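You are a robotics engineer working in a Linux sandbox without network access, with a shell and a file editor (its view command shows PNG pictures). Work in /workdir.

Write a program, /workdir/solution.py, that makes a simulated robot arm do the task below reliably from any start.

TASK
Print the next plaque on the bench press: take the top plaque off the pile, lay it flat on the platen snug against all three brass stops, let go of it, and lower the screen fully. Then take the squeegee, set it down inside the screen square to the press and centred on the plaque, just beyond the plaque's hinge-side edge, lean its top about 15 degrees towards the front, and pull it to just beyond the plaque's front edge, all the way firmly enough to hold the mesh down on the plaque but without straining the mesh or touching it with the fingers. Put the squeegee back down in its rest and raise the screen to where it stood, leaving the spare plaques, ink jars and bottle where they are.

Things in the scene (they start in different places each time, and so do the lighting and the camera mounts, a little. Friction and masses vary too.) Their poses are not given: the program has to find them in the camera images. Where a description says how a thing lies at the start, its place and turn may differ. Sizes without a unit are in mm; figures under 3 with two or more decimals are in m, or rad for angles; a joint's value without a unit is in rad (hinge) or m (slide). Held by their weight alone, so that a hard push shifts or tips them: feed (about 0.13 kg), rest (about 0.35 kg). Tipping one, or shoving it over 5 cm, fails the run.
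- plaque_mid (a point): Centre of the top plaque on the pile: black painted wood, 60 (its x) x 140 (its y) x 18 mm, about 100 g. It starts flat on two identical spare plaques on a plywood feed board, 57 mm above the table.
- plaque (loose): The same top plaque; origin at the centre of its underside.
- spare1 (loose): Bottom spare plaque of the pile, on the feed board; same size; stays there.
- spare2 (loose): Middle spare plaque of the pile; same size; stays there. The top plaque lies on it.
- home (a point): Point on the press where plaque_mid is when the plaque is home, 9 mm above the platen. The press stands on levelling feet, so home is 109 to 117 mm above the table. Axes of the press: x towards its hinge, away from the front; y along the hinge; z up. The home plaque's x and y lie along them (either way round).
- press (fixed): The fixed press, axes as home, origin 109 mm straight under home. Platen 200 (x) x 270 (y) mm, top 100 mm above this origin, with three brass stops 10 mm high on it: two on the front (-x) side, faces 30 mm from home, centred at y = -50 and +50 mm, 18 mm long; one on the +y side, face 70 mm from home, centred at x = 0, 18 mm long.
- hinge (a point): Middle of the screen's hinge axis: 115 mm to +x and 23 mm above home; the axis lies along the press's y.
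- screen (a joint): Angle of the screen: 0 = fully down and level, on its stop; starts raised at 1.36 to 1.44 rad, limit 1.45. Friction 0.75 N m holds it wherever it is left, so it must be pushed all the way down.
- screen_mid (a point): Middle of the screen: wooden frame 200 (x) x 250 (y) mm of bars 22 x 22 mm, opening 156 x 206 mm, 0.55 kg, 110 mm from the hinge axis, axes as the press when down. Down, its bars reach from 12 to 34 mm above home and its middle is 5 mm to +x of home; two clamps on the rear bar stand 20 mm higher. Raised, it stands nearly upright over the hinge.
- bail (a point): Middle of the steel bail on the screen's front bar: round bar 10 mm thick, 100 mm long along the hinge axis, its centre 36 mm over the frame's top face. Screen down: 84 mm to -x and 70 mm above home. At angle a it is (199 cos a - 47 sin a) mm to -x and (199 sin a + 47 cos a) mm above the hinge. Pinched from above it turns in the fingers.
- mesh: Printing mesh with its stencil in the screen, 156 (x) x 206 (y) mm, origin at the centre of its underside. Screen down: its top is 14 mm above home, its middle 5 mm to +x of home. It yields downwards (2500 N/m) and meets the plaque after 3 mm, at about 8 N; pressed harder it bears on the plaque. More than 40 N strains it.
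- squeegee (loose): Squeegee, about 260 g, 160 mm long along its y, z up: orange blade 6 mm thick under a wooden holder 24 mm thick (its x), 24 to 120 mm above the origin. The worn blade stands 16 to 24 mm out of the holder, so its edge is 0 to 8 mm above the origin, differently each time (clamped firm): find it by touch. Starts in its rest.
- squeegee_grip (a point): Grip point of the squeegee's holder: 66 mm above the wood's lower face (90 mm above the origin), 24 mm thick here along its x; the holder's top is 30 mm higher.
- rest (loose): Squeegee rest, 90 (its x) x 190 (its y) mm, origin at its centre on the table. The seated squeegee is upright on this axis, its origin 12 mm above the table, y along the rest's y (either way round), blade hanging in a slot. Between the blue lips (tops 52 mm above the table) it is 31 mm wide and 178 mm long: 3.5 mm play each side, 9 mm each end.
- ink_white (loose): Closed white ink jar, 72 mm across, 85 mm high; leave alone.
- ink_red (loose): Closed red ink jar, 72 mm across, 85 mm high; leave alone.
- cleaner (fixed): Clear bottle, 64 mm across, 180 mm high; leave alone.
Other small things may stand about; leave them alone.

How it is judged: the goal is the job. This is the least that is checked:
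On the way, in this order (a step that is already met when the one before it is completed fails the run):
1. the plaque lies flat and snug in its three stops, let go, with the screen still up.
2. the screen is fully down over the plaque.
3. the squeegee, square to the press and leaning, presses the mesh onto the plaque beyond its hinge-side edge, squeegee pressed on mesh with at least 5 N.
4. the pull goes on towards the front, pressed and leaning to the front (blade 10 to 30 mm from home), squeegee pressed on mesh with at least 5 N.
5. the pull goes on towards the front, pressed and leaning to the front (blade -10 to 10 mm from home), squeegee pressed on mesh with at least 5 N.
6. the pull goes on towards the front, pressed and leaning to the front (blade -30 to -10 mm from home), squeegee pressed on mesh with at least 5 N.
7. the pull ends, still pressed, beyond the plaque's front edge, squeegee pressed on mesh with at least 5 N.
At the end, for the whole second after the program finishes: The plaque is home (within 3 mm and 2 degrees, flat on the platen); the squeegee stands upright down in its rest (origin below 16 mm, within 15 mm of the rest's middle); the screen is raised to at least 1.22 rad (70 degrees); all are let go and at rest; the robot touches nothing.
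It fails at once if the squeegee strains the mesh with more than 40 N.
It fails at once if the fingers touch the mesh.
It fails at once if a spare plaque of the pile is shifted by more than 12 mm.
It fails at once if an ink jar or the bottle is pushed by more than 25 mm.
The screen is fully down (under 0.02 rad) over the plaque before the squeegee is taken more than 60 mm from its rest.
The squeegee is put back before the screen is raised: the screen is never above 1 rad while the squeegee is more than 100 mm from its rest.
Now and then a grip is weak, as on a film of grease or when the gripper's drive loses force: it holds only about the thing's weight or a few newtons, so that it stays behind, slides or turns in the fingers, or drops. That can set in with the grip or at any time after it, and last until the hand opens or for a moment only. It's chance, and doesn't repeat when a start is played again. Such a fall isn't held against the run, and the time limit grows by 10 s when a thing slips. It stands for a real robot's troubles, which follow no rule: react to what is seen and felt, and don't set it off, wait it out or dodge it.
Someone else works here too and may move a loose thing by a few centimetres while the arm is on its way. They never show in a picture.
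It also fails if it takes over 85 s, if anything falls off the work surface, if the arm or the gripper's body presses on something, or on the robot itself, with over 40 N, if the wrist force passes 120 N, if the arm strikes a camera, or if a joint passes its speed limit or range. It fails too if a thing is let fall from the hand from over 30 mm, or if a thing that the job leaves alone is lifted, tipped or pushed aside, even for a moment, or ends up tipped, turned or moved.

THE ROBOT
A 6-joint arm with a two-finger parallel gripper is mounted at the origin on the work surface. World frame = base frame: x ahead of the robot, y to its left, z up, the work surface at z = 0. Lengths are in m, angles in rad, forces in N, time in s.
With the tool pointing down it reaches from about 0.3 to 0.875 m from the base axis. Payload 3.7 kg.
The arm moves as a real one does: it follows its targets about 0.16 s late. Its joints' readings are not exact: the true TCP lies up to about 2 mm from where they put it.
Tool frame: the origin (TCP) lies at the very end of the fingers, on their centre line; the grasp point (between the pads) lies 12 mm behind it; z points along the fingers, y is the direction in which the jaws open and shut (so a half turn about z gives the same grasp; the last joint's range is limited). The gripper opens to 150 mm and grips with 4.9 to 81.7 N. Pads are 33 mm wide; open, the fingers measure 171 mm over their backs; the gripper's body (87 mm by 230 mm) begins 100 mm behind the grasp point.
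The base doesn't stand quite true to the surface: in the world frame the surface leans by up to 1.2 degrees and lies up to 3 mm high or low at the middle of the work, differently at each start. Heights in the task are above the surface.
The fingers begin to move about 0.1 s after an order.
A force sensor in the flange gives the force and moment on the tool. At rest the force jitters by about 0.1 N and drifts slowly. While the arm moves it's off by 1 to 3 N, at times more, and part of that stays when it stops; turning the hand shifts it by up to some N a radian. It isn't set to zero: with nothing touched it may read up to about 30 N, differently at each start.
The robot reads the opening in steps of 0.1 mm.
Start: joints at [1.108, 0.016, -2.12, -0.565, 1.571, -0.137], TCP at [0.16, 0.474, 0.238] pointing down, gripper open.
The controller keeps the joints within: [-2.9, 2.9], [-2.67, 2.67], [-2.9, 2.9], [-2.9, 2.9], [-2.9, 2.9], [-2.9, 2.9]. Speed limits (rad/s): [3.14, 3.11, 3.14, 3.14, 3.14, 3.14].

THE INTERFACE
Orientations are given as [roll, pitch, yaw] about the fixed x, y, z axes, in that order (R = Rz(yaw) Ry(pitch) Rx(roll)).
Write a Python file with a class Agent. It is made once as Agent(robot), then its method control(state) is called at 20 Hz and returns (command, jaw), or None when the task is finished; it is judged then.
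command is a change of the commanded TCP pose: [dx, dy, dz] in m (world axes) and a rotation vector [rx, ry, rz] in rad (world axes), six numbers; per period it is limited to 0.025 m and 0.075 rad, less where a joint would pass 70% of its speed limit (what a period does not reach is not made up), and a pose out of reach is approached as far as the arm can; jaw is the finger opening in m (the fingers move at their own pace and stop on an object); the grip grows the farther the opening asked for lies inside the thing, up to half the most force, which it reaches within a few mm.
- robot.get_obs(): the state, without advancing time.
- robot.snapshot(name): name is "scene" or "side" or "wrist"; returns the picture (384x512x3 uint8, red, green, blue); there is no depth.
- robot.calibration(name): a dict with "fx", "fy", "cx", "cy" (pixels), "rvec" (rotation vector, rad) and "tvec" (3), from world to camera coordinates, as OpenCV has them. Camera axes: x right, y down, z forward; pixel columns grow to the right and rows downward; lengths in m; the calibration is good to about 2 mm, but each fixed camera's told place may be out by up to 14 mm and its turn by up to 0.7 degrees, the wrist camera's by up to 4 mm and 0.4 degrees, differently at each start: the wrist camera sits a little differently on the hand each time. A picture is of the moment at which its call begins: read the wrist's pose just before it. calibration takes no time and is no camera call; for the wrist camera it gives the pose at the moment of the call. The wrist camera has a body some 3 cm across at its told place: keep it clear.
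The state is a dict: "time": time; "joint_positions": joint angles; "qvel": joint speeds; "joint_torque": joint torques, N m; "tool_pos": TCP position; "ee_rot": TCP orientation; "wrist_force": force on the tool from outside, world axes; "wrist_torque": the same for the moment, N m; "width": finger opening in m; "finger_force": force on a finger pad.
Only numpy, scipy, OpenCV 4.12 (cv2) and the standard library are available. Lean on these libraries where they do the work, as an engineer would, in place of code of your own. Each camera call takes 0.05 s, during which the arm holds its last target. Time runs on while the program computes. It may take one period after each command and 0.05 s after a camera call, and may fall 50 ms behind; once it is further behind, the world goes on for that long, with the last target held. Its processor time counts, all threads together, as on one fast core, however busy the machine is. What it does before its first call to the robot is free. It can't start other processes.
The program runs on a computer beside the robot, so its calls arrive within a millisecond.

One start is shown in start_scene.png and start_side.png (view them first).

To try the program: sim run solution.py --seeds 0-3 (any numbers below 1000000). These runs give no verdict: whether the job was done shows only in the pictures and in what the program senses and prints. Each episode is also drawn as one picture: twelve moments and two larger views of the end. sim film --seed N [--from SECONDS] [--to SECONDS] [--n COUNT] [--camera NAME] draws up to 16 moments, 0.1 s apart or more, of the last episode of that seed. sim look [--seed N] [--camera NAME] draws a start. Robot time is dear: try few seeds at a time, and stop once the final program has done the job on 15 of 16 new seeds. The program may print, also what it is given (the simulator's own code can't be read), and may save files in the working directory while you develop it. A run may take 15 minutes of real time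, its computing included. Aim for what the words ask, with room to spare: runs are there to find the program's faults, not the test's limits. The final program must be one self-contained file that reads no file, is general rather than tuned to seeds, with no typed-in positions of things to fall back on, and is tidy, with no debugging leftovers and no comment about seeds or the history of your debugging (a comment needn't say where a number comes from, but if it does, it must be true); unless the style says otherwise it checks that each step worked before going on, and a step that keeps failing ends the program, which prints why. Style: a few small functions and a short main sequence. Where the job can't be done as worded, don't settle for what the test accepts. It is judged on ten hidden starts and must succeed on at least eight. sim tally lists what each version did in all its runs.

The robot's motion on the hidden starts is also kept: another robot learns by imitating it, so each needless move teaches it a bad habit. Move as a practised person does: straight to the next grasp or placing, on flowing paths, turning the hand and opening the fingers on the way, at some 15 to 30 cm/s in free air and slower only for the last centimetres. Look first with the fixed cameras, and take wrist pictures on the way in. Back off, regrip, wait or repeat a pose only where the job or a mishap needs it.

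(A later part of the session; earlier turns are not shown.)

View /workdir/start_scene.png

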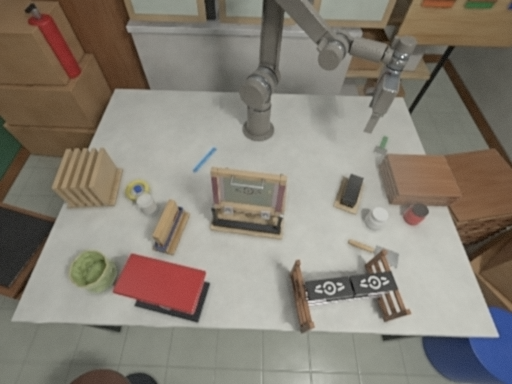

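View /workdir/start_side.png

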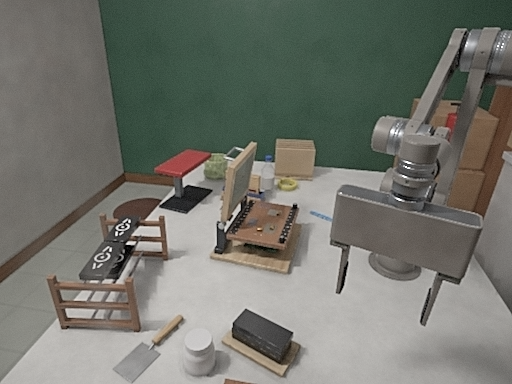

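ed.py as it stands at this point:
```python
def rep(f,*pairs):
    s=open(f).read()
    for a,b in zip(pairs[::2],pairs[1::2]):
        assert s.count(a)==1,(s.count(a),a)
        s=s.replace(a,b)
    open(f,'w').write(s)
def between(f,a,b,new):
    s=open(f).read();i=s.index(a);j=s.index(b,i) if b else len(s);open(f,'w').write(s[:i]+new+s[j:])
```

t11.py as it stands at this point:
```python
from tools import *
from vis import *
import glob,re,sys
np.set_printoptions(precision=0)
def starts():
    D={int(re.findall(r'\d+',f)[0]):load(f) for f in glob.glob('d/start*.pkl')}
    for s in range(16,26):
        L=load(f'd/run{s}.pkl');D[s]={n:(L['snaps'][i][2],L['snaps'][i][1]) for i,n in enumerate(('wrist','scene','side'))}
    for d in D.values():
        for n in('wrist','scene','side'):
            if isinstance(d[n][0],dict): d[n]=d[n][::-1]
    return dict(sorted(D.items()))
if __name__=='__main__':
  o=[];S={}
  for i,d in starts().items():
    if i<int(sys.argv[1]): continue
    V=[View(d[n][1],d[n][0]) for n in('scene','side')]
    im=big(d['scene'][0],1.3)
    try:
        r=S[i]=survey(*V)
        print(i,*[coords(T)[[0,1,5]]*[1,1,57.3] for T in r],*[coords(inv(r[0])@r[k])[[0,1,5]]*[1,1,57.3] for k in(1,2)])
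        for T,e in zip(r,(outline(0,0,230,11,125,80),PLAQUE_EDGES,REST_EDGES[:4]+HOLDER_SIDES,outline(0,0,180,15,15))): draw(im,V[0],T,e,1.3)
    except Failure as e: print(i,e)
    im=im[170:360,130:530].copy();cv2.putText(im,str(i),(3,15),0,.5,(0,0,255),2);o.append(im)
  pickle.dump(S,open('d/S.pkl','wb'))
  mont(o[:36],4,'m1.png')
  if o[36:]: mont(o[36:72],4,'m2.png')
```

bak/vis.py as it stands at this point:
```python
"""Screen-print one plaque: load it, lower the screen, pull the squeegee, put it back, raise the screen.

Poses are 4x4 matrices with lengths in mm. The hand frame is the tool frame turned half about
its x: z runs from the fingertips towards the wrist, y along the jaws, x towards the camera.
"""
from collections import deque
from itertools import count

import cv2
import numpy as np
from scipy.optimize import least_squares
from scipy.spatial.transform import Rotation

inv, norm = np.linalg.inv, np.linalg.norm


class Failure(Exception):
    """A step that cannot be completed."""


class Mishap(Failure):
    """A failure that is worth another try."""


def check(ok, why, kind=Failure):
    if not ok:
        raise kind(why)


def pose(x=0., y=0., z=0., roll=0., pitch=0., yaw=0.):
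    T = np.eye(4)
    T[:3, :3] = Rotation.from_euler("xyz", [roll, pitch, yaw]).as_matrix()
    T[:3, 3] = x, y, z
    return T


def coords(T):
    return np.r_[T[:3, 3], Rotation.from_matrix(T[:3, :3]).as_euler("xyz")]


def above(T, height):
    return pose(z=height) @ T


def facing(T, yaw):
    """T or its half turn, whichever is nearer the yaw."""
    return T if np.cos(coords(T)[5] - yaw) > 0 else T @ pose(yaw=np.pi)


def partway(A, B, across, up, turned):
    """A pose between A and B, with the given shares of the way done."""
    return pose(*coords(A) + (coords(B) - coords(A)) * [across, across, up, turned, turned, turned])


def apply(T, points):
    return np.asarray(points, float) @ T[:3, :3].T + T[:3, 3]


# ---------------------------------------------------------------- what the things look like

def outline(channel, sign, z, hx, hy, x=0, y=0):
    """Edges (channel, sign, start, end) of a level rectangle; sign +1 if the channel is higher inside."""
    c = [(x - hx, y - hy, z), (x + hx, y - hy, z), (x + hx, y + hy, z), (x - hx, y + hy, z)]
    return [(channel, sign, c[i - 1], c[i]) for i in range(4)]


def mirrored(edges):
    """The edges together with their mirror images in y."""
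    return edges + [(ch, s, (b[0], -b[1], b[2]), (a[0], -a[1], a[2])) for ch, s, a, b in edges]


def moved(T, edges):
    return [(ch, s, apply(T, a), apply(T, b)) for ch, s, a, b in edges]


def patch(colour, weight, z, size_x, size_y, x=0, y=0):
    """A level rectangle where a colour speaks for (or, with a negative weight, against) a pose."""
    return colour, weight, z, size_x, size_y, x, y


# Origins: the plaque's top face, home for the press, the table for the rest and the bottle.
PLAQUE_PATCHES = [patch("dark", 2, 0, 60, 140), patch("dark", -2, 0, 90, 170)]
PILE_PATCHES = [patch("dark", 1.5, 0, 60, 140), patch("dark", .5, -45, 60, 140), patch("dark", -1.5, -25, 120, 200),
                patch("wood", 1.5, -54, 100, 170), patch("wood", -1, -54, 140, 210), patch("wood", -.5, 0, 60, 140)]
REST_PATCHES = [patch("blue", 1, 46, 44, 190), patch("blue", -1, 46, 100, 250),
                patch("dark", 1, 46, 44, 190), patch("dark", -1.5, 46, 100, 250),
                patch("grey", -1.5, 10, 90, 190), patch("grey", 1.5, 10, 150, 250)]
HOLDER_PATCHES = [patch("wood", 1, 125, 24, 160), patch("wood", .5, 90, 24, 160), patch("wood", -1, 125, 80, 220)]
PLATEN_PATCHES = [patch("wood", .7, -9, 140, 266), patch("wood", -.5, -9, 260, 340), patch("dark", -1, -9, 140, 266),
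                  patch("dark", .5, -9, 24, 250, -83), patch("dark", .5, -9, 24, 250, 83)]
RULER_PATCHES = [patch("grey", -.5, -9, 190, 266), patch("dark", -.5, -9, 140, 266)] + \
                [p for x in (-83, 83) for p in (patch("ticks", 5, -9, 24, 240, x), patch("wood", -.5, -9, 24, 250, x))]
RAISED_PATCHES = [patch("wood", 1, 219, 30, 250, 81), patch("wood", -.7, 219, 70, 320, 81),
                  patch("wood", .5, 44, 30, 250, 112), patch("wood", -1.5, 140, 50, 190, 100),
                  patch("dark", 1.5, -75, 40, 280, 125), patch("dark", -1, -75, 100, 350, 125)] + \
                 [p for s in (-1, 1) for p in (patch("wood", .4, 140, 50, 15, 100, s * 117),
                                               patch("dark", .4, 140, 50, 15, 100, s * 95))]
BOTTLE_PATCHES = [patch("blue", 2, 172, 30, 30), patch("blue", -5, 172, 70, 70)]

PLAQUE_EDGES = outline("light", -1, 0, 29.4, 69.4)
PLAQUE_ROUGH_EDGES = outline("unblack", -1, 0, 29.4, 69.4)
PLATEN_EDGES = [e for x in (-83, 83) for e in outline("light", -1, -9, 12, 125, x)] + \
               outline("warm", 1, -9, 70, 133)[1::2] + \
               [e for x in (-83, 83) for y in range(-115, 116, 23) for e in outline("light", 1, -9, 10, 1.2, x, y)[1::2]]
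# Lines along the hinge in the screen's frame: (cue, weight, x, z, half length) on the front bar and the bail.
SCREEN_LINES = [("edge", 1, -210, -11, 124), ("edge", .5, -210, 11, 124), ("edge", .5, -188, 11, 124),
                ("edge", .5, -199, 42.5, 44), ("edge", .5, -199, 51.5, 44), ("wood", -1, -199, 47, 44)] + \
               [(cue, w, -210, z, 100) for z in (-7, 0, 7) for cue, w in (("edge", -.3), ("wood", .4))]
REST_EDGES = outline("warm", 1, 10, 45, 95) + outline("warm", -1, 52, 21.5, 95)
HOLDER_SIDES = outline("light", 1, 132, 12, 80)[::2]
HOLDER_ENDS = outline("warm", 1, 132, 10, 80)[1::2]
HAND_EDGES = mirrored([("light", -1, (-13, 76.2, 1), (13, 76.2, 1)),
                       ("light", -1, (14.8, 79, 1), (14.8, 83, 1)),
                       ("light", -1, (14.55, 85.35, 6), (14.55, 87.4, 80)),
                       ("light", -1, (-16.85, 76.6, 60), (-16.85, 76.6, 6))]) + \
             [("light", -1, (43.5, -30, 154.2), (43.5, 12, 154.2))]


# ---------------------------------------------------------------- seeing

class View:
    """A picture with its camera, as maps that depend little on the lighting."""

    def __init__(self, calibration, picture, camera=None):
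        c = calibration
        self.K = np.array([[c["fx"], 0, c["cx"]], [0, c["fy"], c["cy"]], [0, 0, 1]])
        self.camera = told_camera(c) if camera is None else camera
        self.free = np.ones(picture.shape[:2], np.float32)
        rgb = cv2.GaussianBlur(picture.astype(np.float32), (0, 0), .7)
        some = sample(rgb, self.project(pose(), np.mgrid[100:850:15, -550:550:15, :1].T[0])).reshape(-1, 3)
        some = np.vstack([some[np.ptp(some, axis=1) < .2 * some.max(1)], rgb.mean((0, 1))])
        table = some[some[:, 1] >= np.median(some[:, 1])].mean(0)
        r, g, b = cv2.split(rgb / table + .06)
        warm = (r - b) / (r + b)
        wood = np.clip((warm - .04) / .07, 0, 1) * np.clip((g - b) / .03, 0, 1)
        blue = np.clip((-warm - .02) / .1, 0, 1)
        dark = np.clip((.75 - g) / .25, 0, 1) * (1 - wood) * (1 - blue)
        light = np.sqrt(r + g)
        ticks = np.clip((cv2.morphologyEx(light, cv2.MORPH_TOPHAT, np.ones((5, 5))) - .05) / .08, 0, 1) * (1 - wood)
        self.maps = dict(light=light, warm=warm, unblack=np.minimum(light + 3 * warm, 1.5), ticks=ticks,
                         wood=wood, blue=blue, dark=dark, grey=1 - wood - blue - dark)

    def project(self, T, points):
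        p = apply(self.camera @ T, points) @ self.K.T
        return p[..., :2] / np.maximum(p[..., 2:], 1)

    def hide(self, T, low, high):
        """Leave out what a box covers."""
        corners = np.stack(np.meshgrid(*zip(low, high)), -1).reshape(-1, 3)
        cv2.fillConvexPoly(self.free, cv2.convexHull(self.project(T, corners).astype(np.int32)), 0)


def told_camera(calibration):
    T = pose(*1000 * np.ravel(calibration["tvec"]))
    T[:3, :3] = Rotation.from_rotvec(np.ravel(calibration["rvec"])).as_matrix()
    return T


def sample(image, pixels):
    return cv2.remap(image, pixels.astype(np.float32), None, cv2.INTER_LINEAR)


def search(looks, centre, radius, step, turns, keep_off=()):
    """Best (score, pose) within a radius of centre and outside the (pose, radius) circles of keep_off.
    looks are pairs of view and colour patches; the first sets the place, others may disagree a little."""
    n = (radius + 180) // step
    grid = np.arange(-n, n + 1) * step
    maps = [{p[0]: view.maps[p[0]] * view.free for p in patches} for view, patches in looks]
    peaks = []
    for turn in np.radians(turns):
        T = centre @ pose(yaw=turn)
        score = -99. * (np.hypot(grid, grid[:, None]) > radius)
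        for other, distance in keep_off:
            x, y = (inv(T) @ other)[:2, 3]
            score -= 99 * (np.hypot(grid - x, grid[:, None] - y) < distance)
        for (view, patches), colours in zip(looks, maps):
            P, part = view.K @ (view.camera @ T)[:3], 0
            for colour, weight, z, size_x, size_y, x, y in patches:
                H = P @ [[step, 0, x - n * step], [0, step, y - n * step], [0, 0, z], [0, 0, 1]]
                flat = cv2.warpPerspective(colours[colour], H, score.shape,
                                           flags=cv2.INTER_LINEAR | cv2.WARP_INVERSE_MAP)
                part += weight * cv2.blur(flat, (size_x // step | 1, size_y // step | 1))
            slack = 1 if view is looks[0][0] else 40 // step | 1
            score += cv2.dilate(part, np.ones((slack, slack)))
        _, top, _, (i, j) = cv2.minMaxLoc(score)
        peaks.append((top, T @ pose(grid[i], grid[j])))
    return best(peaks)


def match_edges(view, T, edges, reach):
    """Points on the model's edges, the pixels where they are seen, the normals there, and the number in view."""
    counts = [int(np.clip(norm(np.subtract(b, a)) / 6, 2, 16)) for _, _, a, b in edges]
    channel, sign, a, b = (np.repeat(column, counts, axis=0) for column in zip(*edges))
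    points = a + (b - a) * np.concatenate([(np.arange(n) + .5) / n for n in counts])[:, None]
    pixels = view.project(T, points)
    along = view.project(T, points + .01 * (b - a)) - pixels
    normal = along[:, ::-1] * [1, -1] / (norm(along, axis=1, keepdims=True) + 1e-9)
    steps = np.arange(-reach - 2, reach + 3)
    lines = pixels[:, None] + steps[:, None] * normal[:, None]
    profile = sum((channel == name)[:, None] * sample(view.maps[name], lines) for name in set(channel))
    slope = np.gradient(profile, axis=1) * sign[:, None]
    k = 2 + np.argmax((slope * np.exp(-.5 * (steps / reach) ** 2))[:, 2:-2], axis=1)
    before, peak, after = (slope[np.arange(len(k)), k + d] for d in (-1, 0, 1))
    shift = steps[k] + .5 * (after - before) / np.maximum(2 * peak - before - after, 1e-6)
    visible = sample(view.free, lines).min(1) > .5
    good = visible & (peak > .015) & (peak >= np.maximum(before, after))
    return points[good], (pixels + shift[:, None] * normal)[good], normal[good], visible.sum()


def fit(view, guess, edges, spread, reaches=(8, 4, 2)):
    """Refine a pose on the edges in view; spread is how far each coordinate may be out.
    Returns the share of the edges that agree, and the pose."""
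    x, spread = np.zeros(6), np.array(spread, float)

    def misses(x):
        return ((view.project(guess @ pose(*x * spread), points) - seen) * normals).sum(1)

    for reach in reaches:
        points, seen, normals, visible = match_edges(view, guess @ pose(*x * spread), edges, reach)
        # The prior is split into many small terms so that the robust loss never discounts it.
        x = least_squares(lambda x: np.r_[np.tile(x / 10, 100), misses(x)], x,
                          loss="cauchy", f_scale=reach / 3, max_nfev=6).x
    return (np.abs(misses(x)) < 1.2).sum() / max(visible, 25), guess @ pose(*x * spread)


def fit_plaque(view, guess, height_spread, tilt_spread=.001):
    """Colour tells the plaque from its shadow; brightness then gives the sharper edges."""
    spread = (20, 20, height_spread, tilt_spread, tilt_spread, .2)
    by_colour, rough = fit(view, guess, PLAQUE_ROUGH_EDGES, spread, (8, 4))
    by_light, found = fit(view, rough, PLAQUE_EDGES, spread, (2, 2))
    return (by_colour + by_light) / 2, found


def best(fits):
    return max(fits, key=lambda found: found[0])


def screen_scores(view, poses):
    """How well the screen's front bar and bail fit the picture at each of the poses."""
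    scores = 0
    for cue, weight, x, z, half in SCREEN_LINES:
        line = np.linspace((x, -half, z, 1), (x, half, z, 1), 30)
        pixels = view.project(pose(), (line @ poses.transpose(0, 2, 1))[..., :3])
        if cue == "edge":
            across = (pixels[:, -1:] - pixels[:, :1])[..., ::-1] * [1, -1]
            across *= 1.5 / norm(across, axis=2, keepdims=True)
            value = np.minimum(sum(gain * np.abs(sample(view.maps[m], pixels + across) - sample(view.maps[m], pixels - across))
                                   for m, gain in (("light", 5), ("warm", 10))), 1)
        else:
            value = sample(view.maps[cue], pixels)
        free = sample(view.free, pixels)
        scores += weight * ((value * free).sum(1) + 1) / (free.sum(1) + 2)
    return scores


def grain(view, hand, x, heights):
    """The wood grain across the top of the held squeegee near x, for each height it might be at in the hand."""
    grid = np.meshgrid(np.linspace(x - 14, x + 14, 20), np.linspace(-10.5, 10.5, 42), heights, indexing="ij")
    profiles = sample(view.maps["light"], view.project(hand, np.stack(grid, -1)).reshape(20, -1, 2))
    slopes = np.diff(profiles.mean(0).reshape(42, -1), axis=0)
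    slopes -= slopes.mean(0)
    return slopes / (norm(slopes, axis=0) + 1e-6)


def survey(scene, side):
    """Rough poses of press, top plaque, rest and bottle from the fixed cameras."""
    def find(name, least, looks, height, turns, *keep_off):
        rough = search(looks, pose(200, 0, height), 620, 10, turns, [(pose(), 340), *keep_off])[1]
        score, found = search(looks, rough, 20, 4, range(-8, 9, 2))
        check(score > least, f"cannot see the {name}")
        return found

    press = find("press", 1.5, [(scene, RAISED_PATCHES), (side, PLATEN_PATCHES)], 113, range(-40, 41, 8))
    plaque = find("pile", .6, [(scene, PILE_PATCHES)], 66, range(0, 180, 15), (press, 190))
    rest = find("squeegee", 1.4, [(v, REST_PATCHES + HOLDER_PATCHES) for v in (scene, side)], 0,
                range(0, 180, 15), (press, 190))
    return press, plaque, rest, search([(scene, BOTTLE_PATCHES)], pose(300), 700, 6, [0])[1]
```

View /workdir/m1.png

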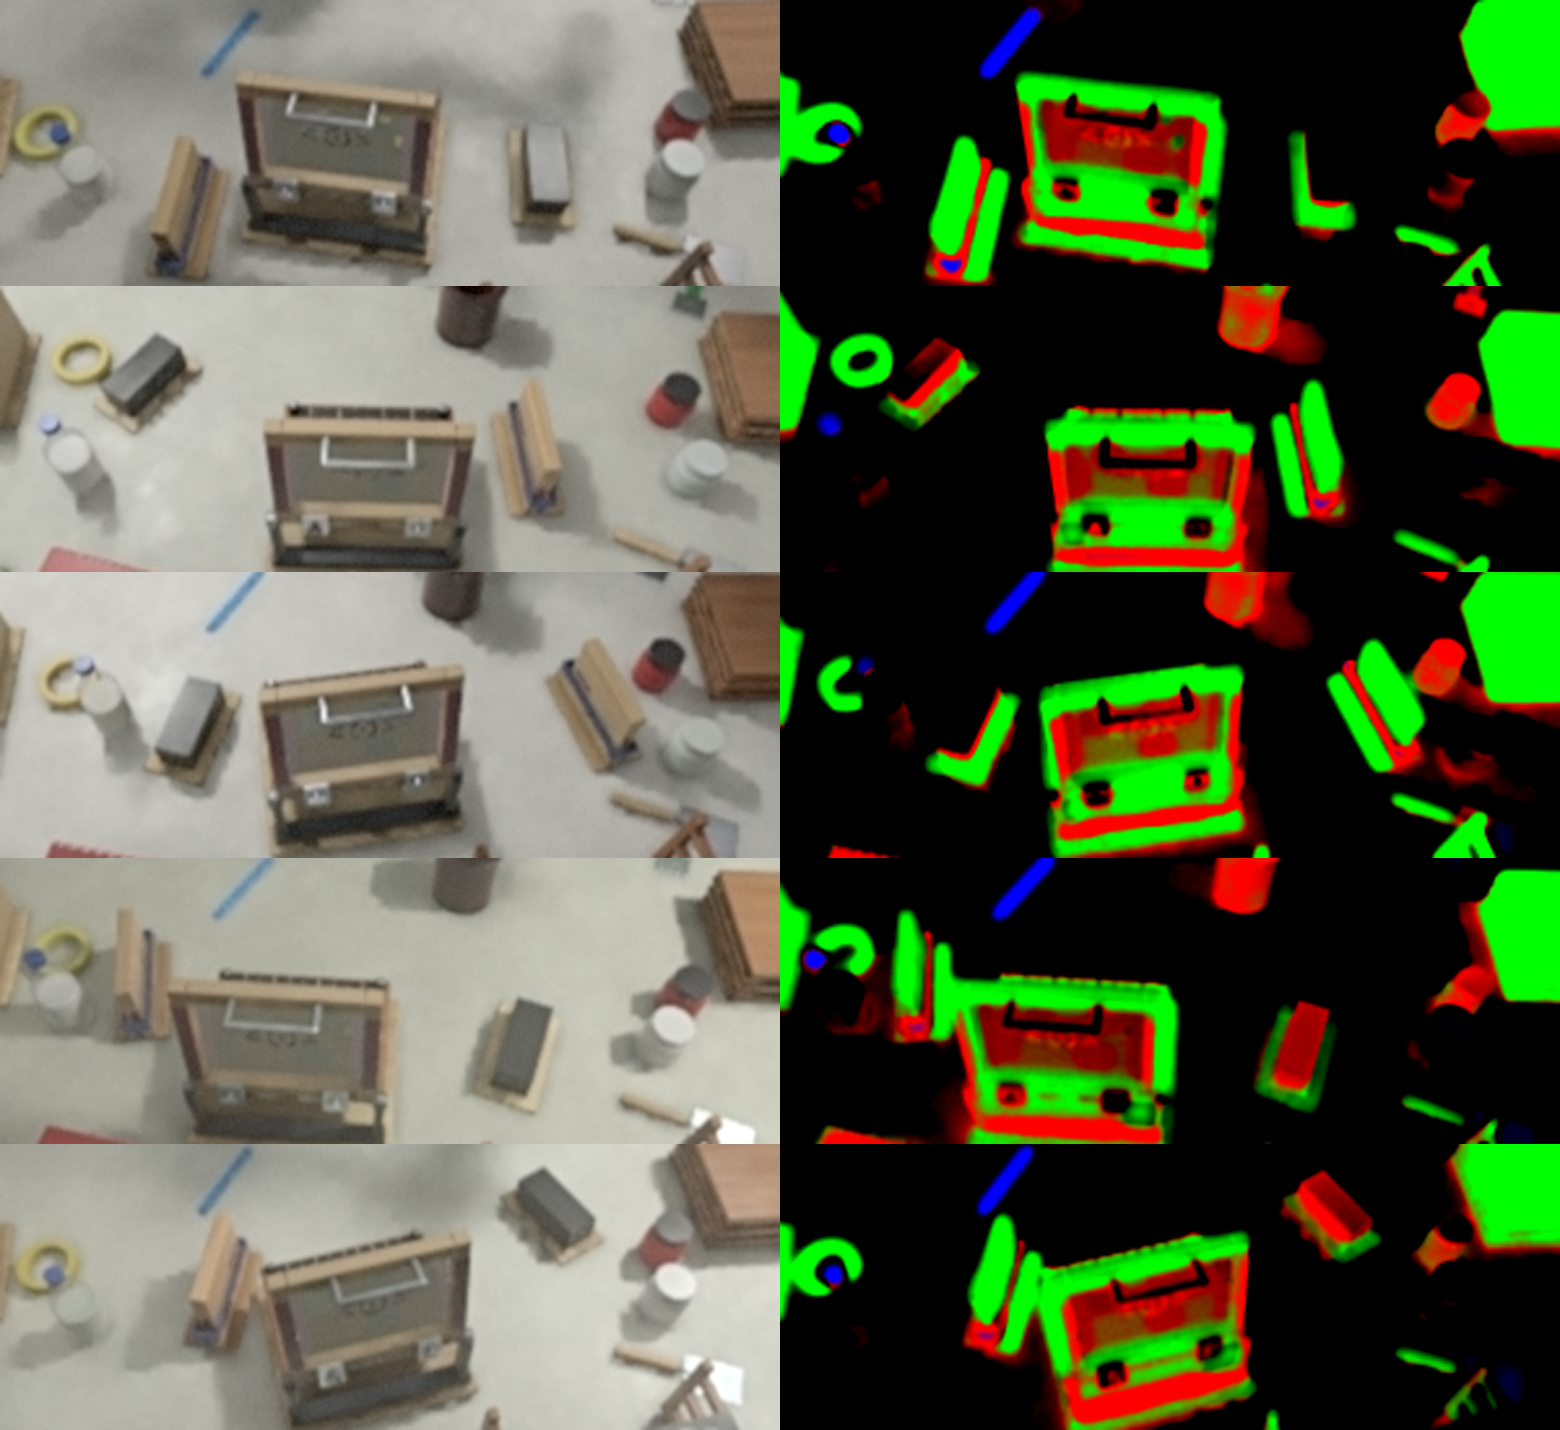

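```bash
cd /workdir; nproc; python3 - <<'E'
from ed import *
rep('vis.py','''        light = np.sqrt(r + g)
''','''        red = np.clip(((r - 2 * g + b) / (r + b) - .04) / .06, 0, 1) * (warm > 0)
        light = np.sqrt(r + g)
''','wood=wood, blue=blue, dark=dark,','wood=wood, blue=blue, red=red, dark=dark,')
E
cat > t13.py <<'E'
from t11 import *
D=starts();S=load('d/S.pkl');GT={};o=[]
hand={100:(110+547/2.6,150+165/2.6,90),101:(110+143/2.6,150+(367-286)/2.6,55),129:(110+190/2.6,150+(717-572)/2.6,75)}
for i,d in D.items():
    v=View(d['scene'][1],d['scene'][0]);T=S[i][1]
    if i in hand:
        u,w,a=hand[i];x=least_squares(lambda x:v.project(pose(*x,66),[0,0,0])-[u-.5,w-.5],[500,0.]).x;T=pose(*x,66,yaw=np.radians(a))
    else: T=fit(v,T,PLAQUE_ROUGH_EDGES[:0]+[e for e in PLAQUE_ROUGH_EDGES],(.1,.1,.1,.001,.001,.001),(2,))[1]
    GT[i]=T
    if i in hand or i==130:
        im=big(d['scene'][0],3);draw(im,v,T,PLAQUE_EDGES+outline(0,0,-54,50,85),3);o+=[im[450:780,330:1230],big((np.dstack([v.maps['red'],v.maps['wood'],v.maps['dark']])*255).astype('u1'),3)[450:780,330:1230]]
pickle.dump(GT,open('d/GT.pkl','wb'));mont(o,2,'m1.png')
E
python3 t13.py
```

View /workdir/m1.png

```text
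4
```

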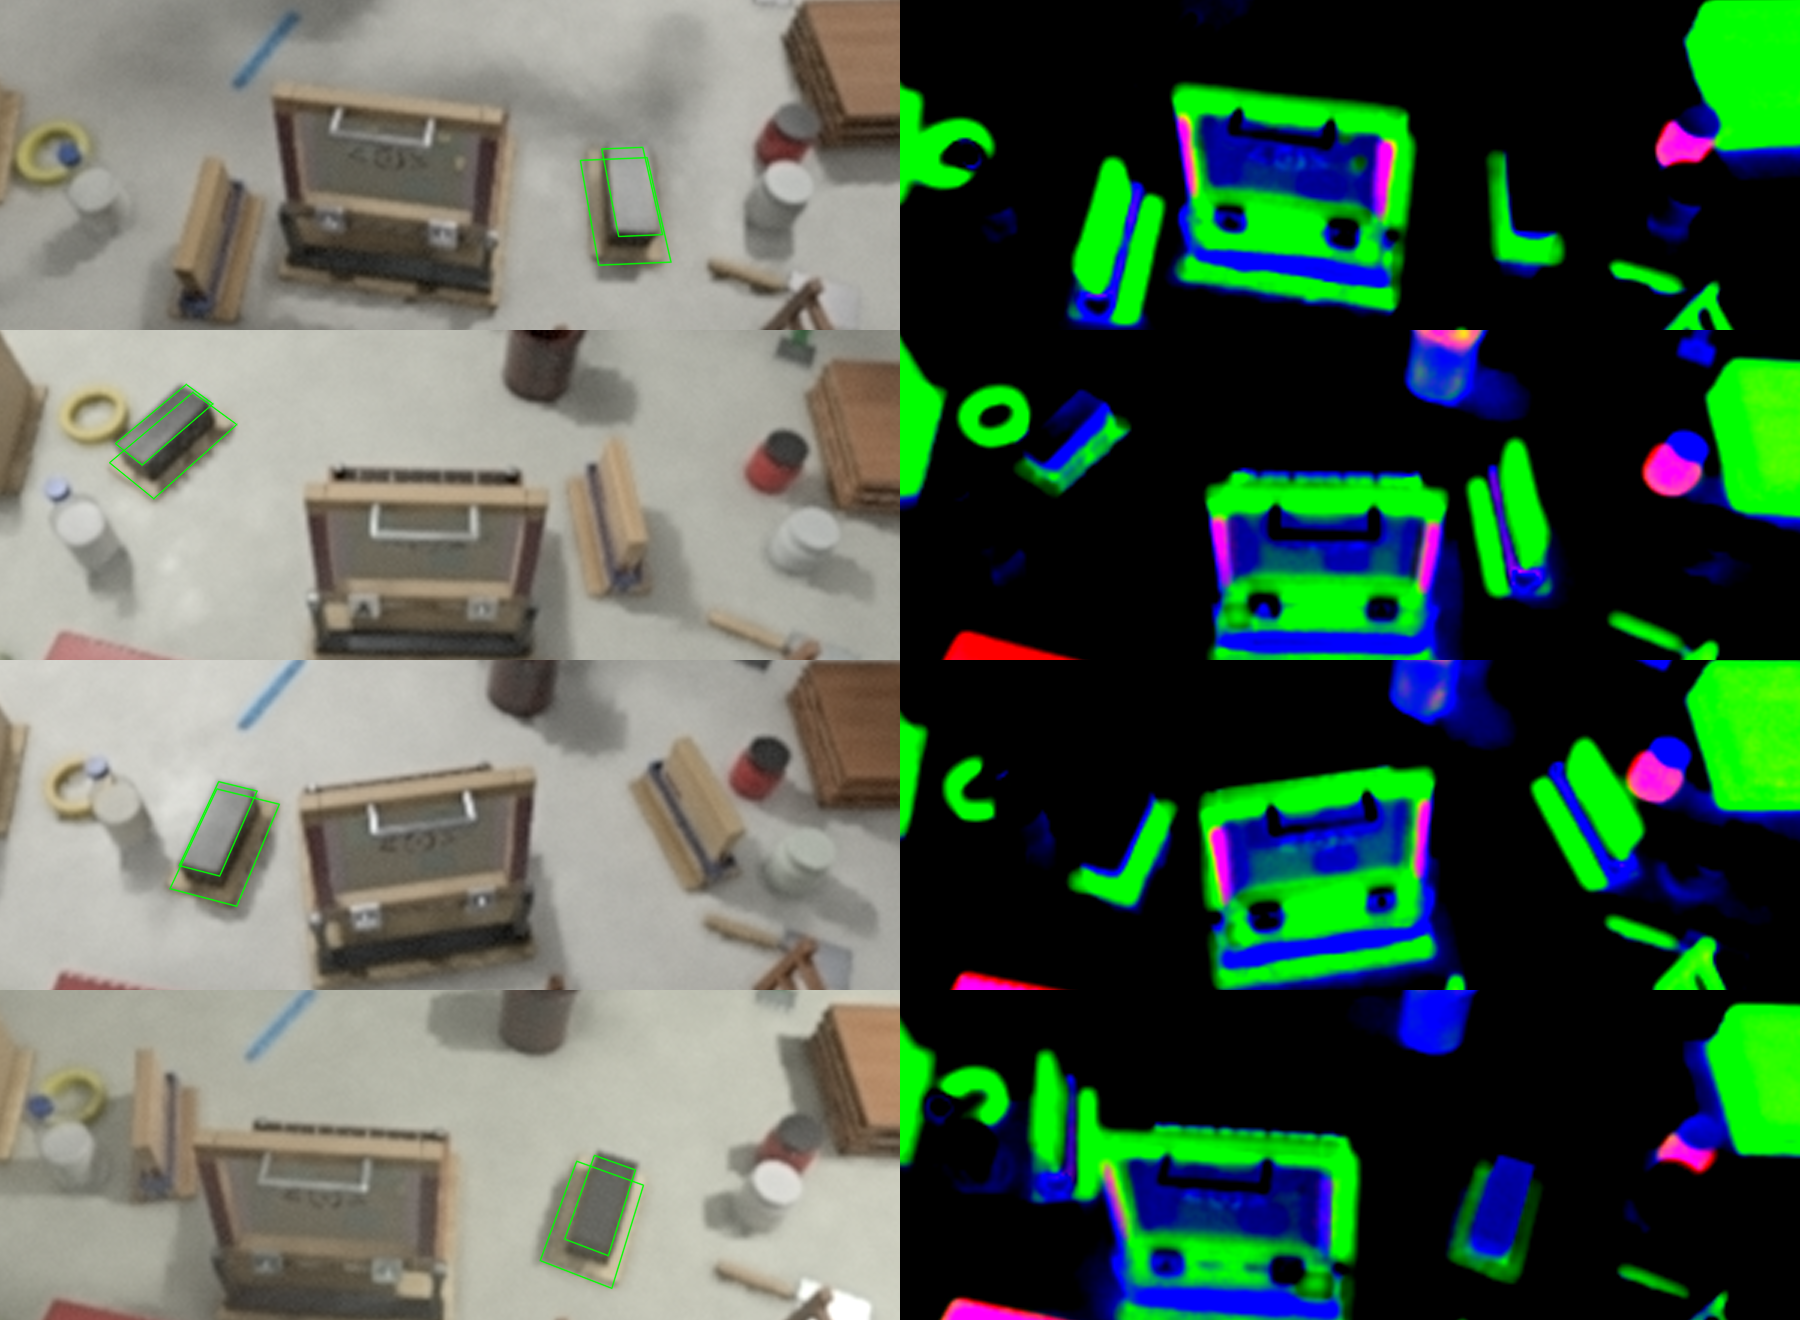

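```bash
cd /workdir; cat > t14.py <<'E'
from t11 import *
from scipy.optimize import minimize
from scipy.special import logsumexp
from multiprocessing import Pool
cv2.setNumThreads(1)
D=starts();S=load('d/S.pkl');GT=load('d/GT.pkl')
RE=[(0,60,140),(-27,60,140),(-54,60,140),(-54,100,170),(-25,120,200),(-54,140,210)]
F=[patch(c,1,*r) for c in('dark','wood') for r in RE]+[patch('red',1,-25,120,200),patch('blue',1,-25,120,200)]
def glare(i,g):
    p,c=D[i]['scene']
    if not g: return View(c,p)
    v=View(c,p);m=np.zeros(p.shape[:2],'f4')
    cv2.fillConvexPoly(m,(v.project(GT[i],[e[2] for e in PLAQUE_EDGES])*16).astype('i4'),1,cv2.LINE_8,4)
    m=cv2.GaussianBlur(m,(0,0),.6)[...,None];t=np.median(p[130:270,150:380].reshape(-1,3),0)
    return View(c,(p*(1-m)+m*t*g).astype('u1'))
def feats(a):
    i,g=a;v=glare(i,g);step=10;n=100;grid=np.arange(-n,n+1)*step;P_=[];N=[]
    for turn in range(0,180,15):
        T=GT[i]@pose(yaw=np.radians(turn));P=v.K@(v.camera@T)[:3];f=[]
        for col,_,z,sx,sy,x,y in F:
            H=P@[[step,0,-n*step],[0,step,-n*step],[0,0,z],[0,0,1]]
            f.append(cv2.blur(cv2.warpPerspective(v.maps[col],H,(201,201),flags=cv2.INTER_LINEAR|cv2.WARP_INVERSE_MAP),(sx//step|1,sy//step|1)))
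        f=np.dstack(f);X,Y=np.meshgrid(grid,grid);W=apply(T,np.dstack([X,Y,0*X]))[...,:2]
        ok=(norm(W-[200,0],axis=2)<620)&(norm(W,axis=2)>340)&(norm(W-S[i][0][:2,3],axis=2)>190)&(norm(W-S[i][2][:2,3],axis=2)>95)
        ok&=(np.hypot(X,Y)>22)|(15<turn<165)
        if turn==0:P_=f[n,n]
        N.append(f[ok])
    return P_,np.vstack(N)
if __name__=='__main__':
    keys=[(i,g) for i in D for g in(0,.85)]
    R_=Pool(4).map(feats,keys);w=np.zeros(len(F));rng=np.random.default_rng(0)
    H=[n[rng.choice(len(n),300)]-p for p,n in R_]
    for it in range(6):
        def L(w):
            l=.002*np.sqrt(w*w+.01).sum()+2e-4*w@w;g=.002*w/np.sqrt(w*w+.01)+4e-4*w
            for h in H:
                s=np.r_[0,h@w];e=logsumexp(s);l+=e/len(H);g=g+np.exp(s[1:]-e)@h/len(H)
            return l,g
        w=minimize(L,w,jac=True,method='L-BFGS-B').x
        H=[np.unique(np.vstack([h,n[np.argsort(-n@w)[:150]]-p]),axis=0) for h,(p,n) in zip(H,R_)]
    for f,x in zip(F,w):print(f,round(x,2))
    m=sorted((round(float(p@w-(n@w).max()),1),round(float(p@w),1),k) for k,(p,n) in zip(keys,R_));print(m[:14],m[66])
E
python3 t14.py
```

```text
('dark', 1, 0, 60, 140, 0, 0) 4.19
('dark', 1, -27, 60, 140, 0, 0) 10.52
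('dark', 1, -54, 60, 140, 0, 0) 1.73
('dark', 1, -54, 100, 170, 0, 0) 0.21
('dark', 1, -25, 120, 200, 0, 0) -10.37
('dark', 1, -54, 140, 210, 0, 0) -7.94
('wood', 1, 0, 60, 140, 0, 0) -26.37
('wood', 1, -27, 60, 140, 0, 0) -0.0
('wood', 1, -54, 60, 140, 0, 0) 0.01
('wood', 1, -54, 100, 170, 0, 0) 37.78
('wood', 1, -25, 120, 200, 0, 0) 11.72
('wood', 1, -54, 140, 210, 0, 0) -36.13
('red', 1, -25, 120, 200, 0, 0) -3.08
('blue', 1, -25, 120, 200, 0, 0) -0.34
[(-4.5, 2.0, (135, 0.85)), (-4.3, 3.4, (14, 0.85)), (-3.2, 2.9, (10, 0.85)), (-2.7, 6.2, (117, 0.85)), (-2.5, 3.3, (130, 0.85)), (-1.9, 6.1, (23, 0.85)), (-1.0, 6.0, (135, 0)), (-0.8, 7.5, (108, 0.85)), (-0.8, 7.5, (134, 0.85)), (-0.7, 5.7, (8, 0.85)), (-0.5, 6.7, (100, 0)), (-0.5, 7.2, (118, 0.85)), (-0.4, 6.9, (100, 0.85)), (-0.3, 6.7, (24, 0.85))] (2.2, 9.9, (2, 0.85))
```

```bash
cd /workdir; python3 - <<'E'
from ed import *
rep('t14.py',"ok&=(np.hypot(X,Y)>22)|(15<turn<165)","ok&=(np.hypot(X,Y)>45)|(15<turn<165)",
"for c in('dark','wood') for","for c in sys.argv[1].split(',') for",
"v=glare(i,g);","v=glare(i,g);M=v.maps;M['rim']=np.clip(cv2.morphologyEx(M['warm'],cv2.MORPH_TOPHAT,np.ones((11,11)))/.07,0,1)*(1-M['red']);M['bh']=np.clip((cv2.morphologyEx(M['light'],cv2.MORPH_BLACKHAT,np.ones((25,25)))-.15)/.25,0,1)*(1-M['wood'])*(1-M['red']);",
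"N.append(f[ok])","N.append(f[ok]);Q.append(np.c_[X[ok],Y[ok],0*X[ok]+turn,W[ok]])","N=[]","N=[];Q=[]","return P_,np.vstack(N)","return P_,np.vstack(N),np.vstack(Q)",
"w=np.zeros(len(F))","Q=[r[2] for r in R_];R_=[r[:2] for r in R_];w=np.zeros(len(F))",
",k) for k,(p,n) in zip(keys,R_));print(m[:14],m[66])",",k,q[(n@w).argmax()].astype(int).tolist()) for k,(p,n),q in zip(keys,R_,Q));print(*m[:10],m[66],sep='\\n')",
"for f,x in zip(F,w):print(f,round(x,2))","print(w[:-2].reshape(-1,6),w[-2:])")
E
for c in dark,wood dark,wood,light,warm dark,wood,rim,bh dark,wood,rim,light; do echo $c; python3 t14.py $c; done
```

```text
dark,wood
[[  1.  14.   4.   0. -10. -10.]
 [-26.  -0.  -0.  36.  12. -34.]] [-5. -0.]
(-4.0, 3.6, (14, 0.85), [160, 80, 90, 375, 151])
(-3.9, 2.3, (135, 0.85), [50, 220, 90, 386, 93])
(-2.9, 3.1, (10, 0.85), [40, -120, 75, 430, -153])
(-2.5, 6.2, (117, 0.85), [220, -390, 75, 292, 173])
(-2.4, 3.5, (130, 0.85), [150, 760, 105, 315, -521])
(-1.6, 6.2, (23, 0.85), [190, -360, 75, 335, 170])
(-1.1, 6.1, (135, 0), [10, 0, 30, 370, 325])
(-0.6, 7.5, (108, 0.85), [90, -170, 60, 381, -211])
(-0.3, 6.7, (100, 0), [110, 470, 75, 312, -145])
(-0.3, 7.6, (134, 0.85), [100, 150, 105, 358, 149])
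(3.1, 10.4, (128, 0.85), [150, 170, 60, 318, 228])
dark,wood,light,warm
[[  0.   1.  -0.  -0.  -8.  -6.]
 [-28.  -5.   2.  29.   7. -19.]
 [ -9. -18. -14.  -3.   0.   7.]
 [ -0.  -0.  -0.   0.   0.  -0.]] [-2. -0.]
(-1.8, -44.2, (135, 0.85), [60, 230, 90, 379, 81])
(-1.1, -42.5, (135, 0), [10, 0, 30, 370, 325])
(-0.4, -43.1, (14, 0.85), [-100, -250, 0, 781, 210])
(-0.1, -43.7, (130, 0.85), [-510, 120, 45, 642, -295])
(-0.1, -42.9, (10, 0.85), [50, -140, 75, 420, -132])
(-0.0, -39.2, (112, 0.85), [120, 350, 90, 381, -49])
(0.2, -41.5, (22, 0.85), [-40, 500, 60, 432, -125])
(0.2, -38.5, (139, 0.85), [50, -200, 75, 408, -120])
(0.6, -40.0, (8, 0.85), [400, -210, 60, 180, 617])
(0.9, -40.9, (117, 0.85), [-600, -380, 150, 300, 461])
(4.6, -37.7, (23, 0), [0, 10, 30, 458, -220])
dark,wood,rim,bh
[[  0.   4.   0.  -0.  -2.  -1.]
 [-15.  -2.  -0.   5.   0.  -8.]
 [-13.  -0.   0.  27.  16.   0.]
 [  4.   5.   0.  -0.  -0.  -0.]] [ 0. -0.]
(-4.1, 8.5, (14, 0.85), [170, 110, 90, 371, 120])
(-2.2, 20.2, (135, 0), [20, 0, 30, 363, 332])
(-1.2, 13.0, (8, 0.85), [160, 140, 90, 342, 115])
(-0.8, 14.0, (135, 0.85), [10, 0, 30, 370, 325])
(-0.6, 11.6, (106, 0.85), [-110, 390, 105, 623, -102])
(0.5, 10.8, (10, 0.85), [10, -130, 90, 426, -149])
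(1.2, 13.7, (14, 0), [170, 110, 90, 371, 120])
(1.9, 15.2, (100, 0.85), [230, 420, 90, 310, -139])
(2.5, 16.1, (23, 0.85), [190, -360, 75, 335, 170])
(2.5, 18.1, (0, 0), [-10, 10, 30, 442, -342])
(5.2, 18.3, (18, 0.85), [-30, -40, 75, 510, 397])
dark,wood,rim,light
[[  0.   2.  -0.  -0.  -5.  -3.]
 [-16.  -2.   0.   5.   0.  -5.]
 [-14.  -0.   0.  23.  12.   0.]
 [ -6. -11.  -7.  -1.  -0.   0.]] [-0. -0.]
(-2.1, -19.9, (135, 0), [20, 0, 30, 363, 332])
(-1.1, -24.3, (14, 0.85), [170, 110, 90, 371, 120])
(-0.7, -23.0, (135, 0.85), [60, 240, 90, 381, 71])
(-0.2, -21.2, (106, 0.85), [-110, 390, 105, 623, -102])
(0.7, -19.7, (8, 0.85), [-80, 190, 0, 303, 169])
(1.8, -19.8, (100, 0), [-470, 110, 15, 556, -202])
(2.1, -22.3, (10, 0.85), [10, -130, 90, 426, -149])
(2.2, -20.8, (14, 0), [-10, -10, 150, 511, 273])
(2.3, -20.3, (130, 0.85), [150, 760, 105, 315, -521])
(2.4, -16.7, (0, 0), [0, 10, 30, 439, -332])
(5.3, -14.8, (129, 0), [-30, 50, 105, 540, -360])
```

```bash
cd /workdir; python3 - <<'E'
from ed import *
rep('t14.py',"step=10;n=100","v.hide(S[i][0],(70,-140,0),(120,140,245));v.hide(S[i][2],(-25,-95,0),(25,95,132));step=10;n=100","v.maps[col],H","v.maps[col]*v.free,H","GT=load('d/GT.pkl')","GT=load('d/GT.pkl');GT[135]=GT[135]@pose(8,yaw=.25);GT[100]=GT[100]@pose(yaw=-.1)")
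E
for c in dark,wood dark,wood,rim dark,wood,rim,bh dark,rim; do echo $c; python3 t14.py $c; done
```

```text
dark,wood
[[  3.  11.   1.   0. -10.  -5.]
 [-29.  -3.   6.  38.   3. -25.]] [-2. -0.]
(-3.8, 3.1, (10, 0.85), [190, 200, 90, 325, -511])
(-2.7, 4.0, (130, 0.85), [-50, -230, 30, 779, 205])
(-2.2, 3.6, (106, 0.85), [-120, -310, 15, 778, 195])
(-1.9, 5.2, (14, 0.85), [-100, -250, 0, 781, 210])
(-1.5, 5.6, (0, 0.85), [520, -350, 15, 780, 201])
(-0.9, 5.8, (119, 0.85), [250, 750, 135, 350, -526])
(-0.6, 4.7, (135, 0.85), [30, 850, 60, 335, -523])
(-0.4, 6.8, (8, 0.85), [320, -300, 75, 192, 610])
(-0.4, 7.4, (117, 0.85), [390, 90, 105, 219, -489])
(-0.2, 5.7, (106, 0), [-120, -310, 15, 778, 195])
(4.0, 11.7, (129, 0), [-30, 40, 90, 529, -356])
dark,wood,rim
[[  6.   7.  -0.  -0.  -5.  -3.]
 [-16.  -0.   0.   9.  -0.  -9.]
 [-15.  -1.  -0.  24.  15.   0.]] [-0. -0.]
(-4.5, 5.8, (106, 0.85), [-110, 390, 105, 623, -102])
(-3.2, 7.2, (14, 0.85), [-100, -250, 0, 781, 210])
(-2.7, 8.3, (0, 0.85), [520, -350, 15, 780, 201])
(-2.4, 8.0, (106, 0), [-110, 390, 105, 623, -102])
(-2.2, 7.7, (10, 0.85), [180, 200, 90, 335, -509])
(0.0, 12.7, (123, 0.85), [-30, 40, 105, 407, -365])
(0.1, 10.3, (8, 0.85), [-40, -40, 90, 512, 324])
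(1.0, 11.5, (136, 0.85), [440, -470, 15, 789, 187])
(1.2, 12.9, (0, 0), [-40, 40, 90, 479, -377])
(1.6, 12.9, (14, 0), [-10, -10, 150, 511, 273])
(5.1, 19.8, (21, 0), [0, 10, 30, 541, 266])
dark,wood,rim,bh
[[  3.   4.  -0.  -0.  -3.  -1.]
 [-16.  -0.   0.   8.  -0.  -8.]
 [-15.  -1.  -0.  24.  13.   0.]
 [  5.   4.  -0.  -0.  -0.  -0.]] [-0. -0.]
(-4.6, 5.6, (106, 0.85), [-110, 390, 105, 623, -102])
(-3.9, 7.0, (14, 0.85), [-100, -250, 0, 781, 210])
(-3.0, 7.3, (106, 0), [-110, 390, 105, 623, -102])
(-2.6, 7.9, (0, 0.85), [520, -350, 15, 780, 201])
(-2.2, 7.5, (10, 0.85), [180, 200, 90, 335, -509])
(-0.1, 12.5, (123, 0.85), [-30, 40, 105, 407, -365])
(0.0, 10.0, (8, 0.85), [-40, -40, 90, 512, 324])
(1.0, 12.3, (136, 0.85), [440, -470, 15, 789, 187])
(1.1, 12.2, (119, 0.85), [-80, -410, 30, 783, 198])
(1.4, 12.9, (0, 0), [-20, 10, 30, 445, -351])
(5.1, 26.4, (132, 0), [10, -10, 30, 385, 336])
dark,rim
[[  7.   9.  -0.  -0.  -5.  -4.]
 [-25.  -4.  -1.  29.  17.  -0.]] [-0. -0.]
(-4.9, 6.0, (106, 0.85), [-120, -310, 15, 778, 195])
(-4.5, 7.3, (14, 0.85), [-100, -250, 0, 781, 210])
(-3.8, 8.5, (0, 0.85), [520, -350, 15, 780, 201])
(-2.9, 8.0, (10, 0.85), [-50, 290, 45, 354, -546])
(-2.8, 8.2, (106, 0), [-120, -310, 15, 778, 195])
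(-0.7, 11.6, (136, 0.85), [440, -470, 15, 789, 187])
(-0.1, 13.0, (123, 0.85), [-30, 40, 105, 407, -365])
(-0.0, 10.7, (8, 0.85), [-40, -40, 90, 512, 324])
(0.4, 13.2, (119, 0.85), [-80, -410, 30, 783, 198])
(0.9, 13.9, (0, 0), [-20, 10, 30, 445, -351])
(4.7, 17.9, (18, 0.85), [-30, -40, 90, 499, 402])
```

```bash
cd /workdir; python3 - <<'E'
from ed import *
rep('t14.py',"v.hide(S[i][0],(70,-140,0),(120,140,245));v.hide(S[i][2],(-25,-95,0),(25,95,132));","","axis=2)>190","axis=2)>212")
E
for c in dark,wood,rim dark,wood,rim,light wood,rim,light; do echo $c; python3 t14.py $c; done
```

```text
dark,wood,rim
[[  2.   8.   1.   0.  -3.  -1.]
 [-16.  -2.  -0.   5.   0.  -7.]
 [-14.  -0.   0.  27.  17.   0.]] [ 0. -0.]
(-4.0, 9.4, (14, 0.85), [170, 80, 90, 365, 149])
(-1.3, 14.2, (8, 0.85), [-90, 190, 0, 305, 159])
(0.8, 11.6, (10, 0.85), [180, 200, 90, 335, -509])
(1.1, 14.9, (130, 0.85), [150, 760, 105, 315, -521])
(1.2, 14.2, (14, 0), [170, 80, 90, 365, 149])
(1.3, 12.5, (106, 0.85), [-550, 120, 0, 276, -268])
(1.3, 16.2, (100, 0.85), [190, 450, 90, 306, -148])
(1.5, 14.4, (135, 0.85), [-10, 220, 60, 382, 106])
(2.1, 16.9, (100, 0), [190, 450, 90, 306, -148])
(2.3, 19.0, (135, 0), [10, -10, 30, 371, 340])
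(5.2, 22.5, (107, 0), [0, 10, 30, 452, -305])
dark,wood,rim,light
[[  0.   2.  -0.  -0.  -4.  -2.]
 [-16.  -3.   0.   5.   0.  -3.]
 [-13.  -0.   1.  23.  13.   0.]
 [ -6. -11.  -7.  -2.  -0.  -0.]] [ 0. -0.]
(-1.0, -25.4, (14, 0.85), [170, 80, 90, 365, 149])
(0.6, -20.3, (8, 0.85), [-90, 190, 0, 305, 159])
(2.0, -21.5, (130, 0.85), [150, 760, 105, 315, -521])
(2.0, -21.2, (135, 0.85), [0, 0, 30, 375, 326])
(2.0, -18.3, (135, 0), [10, -10, 30, 371, 340])
(2.2, -21.7, (14, 0), [-10, -10, 150, 511, 273])
(2.5, -16.8, (0, 0), [0, 10, 30, 439, -332])
(2.6, -23.3, (10, 0.85), [-30, -20, 120, 474, -239])
(2.7, -21.9, (106, 0.85), [-100, 420, 105, 618, -133])
(2.7, -20.1, (100, 0), [190, 450, 90, 306, -148])
(5.4, -15.0, (127, 0.85), [0, 0, 30, 376, 384])
wood,rim,light
[[-16.  -3.   0.   6.   0.  -3.]
 [-14.  -0.   1.  25.  14.   0.]
 [ -5. -11.  -7.  -1.  -0.   0.]] [-0. -0.]
(-1.5, -20.4, (14, 0.85), [140, 120, 75, 369, 150])
(0.1, -15.0, (8, 0.85), [-80, 190, 0, 303, 169])
(1.6, -16.4, (130, 0.85), [140, 760, 105, 325, -522])
(1.9, -16.0, (135, 0.85), [-10, 220, 60, 382, 106])
(2.0, -17.0, (14, 0), [-10, -10, 150, 511, 273])
(2.0, -13.1, (135, 0), [10, -10, 30, 371, 340])
(2.4, -18.3, (10, 0.85), [-30, -20, 120, 474, -239])
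(2.6, -14.7, (100, 0), [190, 450, 90, 306, -148])
(2.6, -11.8, (0, 0), [0, 10, 30, 439, -332])
(2.8, -16.8, (106, 0.85), [-100, 420, 105, 618, -133])
(5.4, -9.6, (7, 0), [-10, 10, 30, 502, -249])
```

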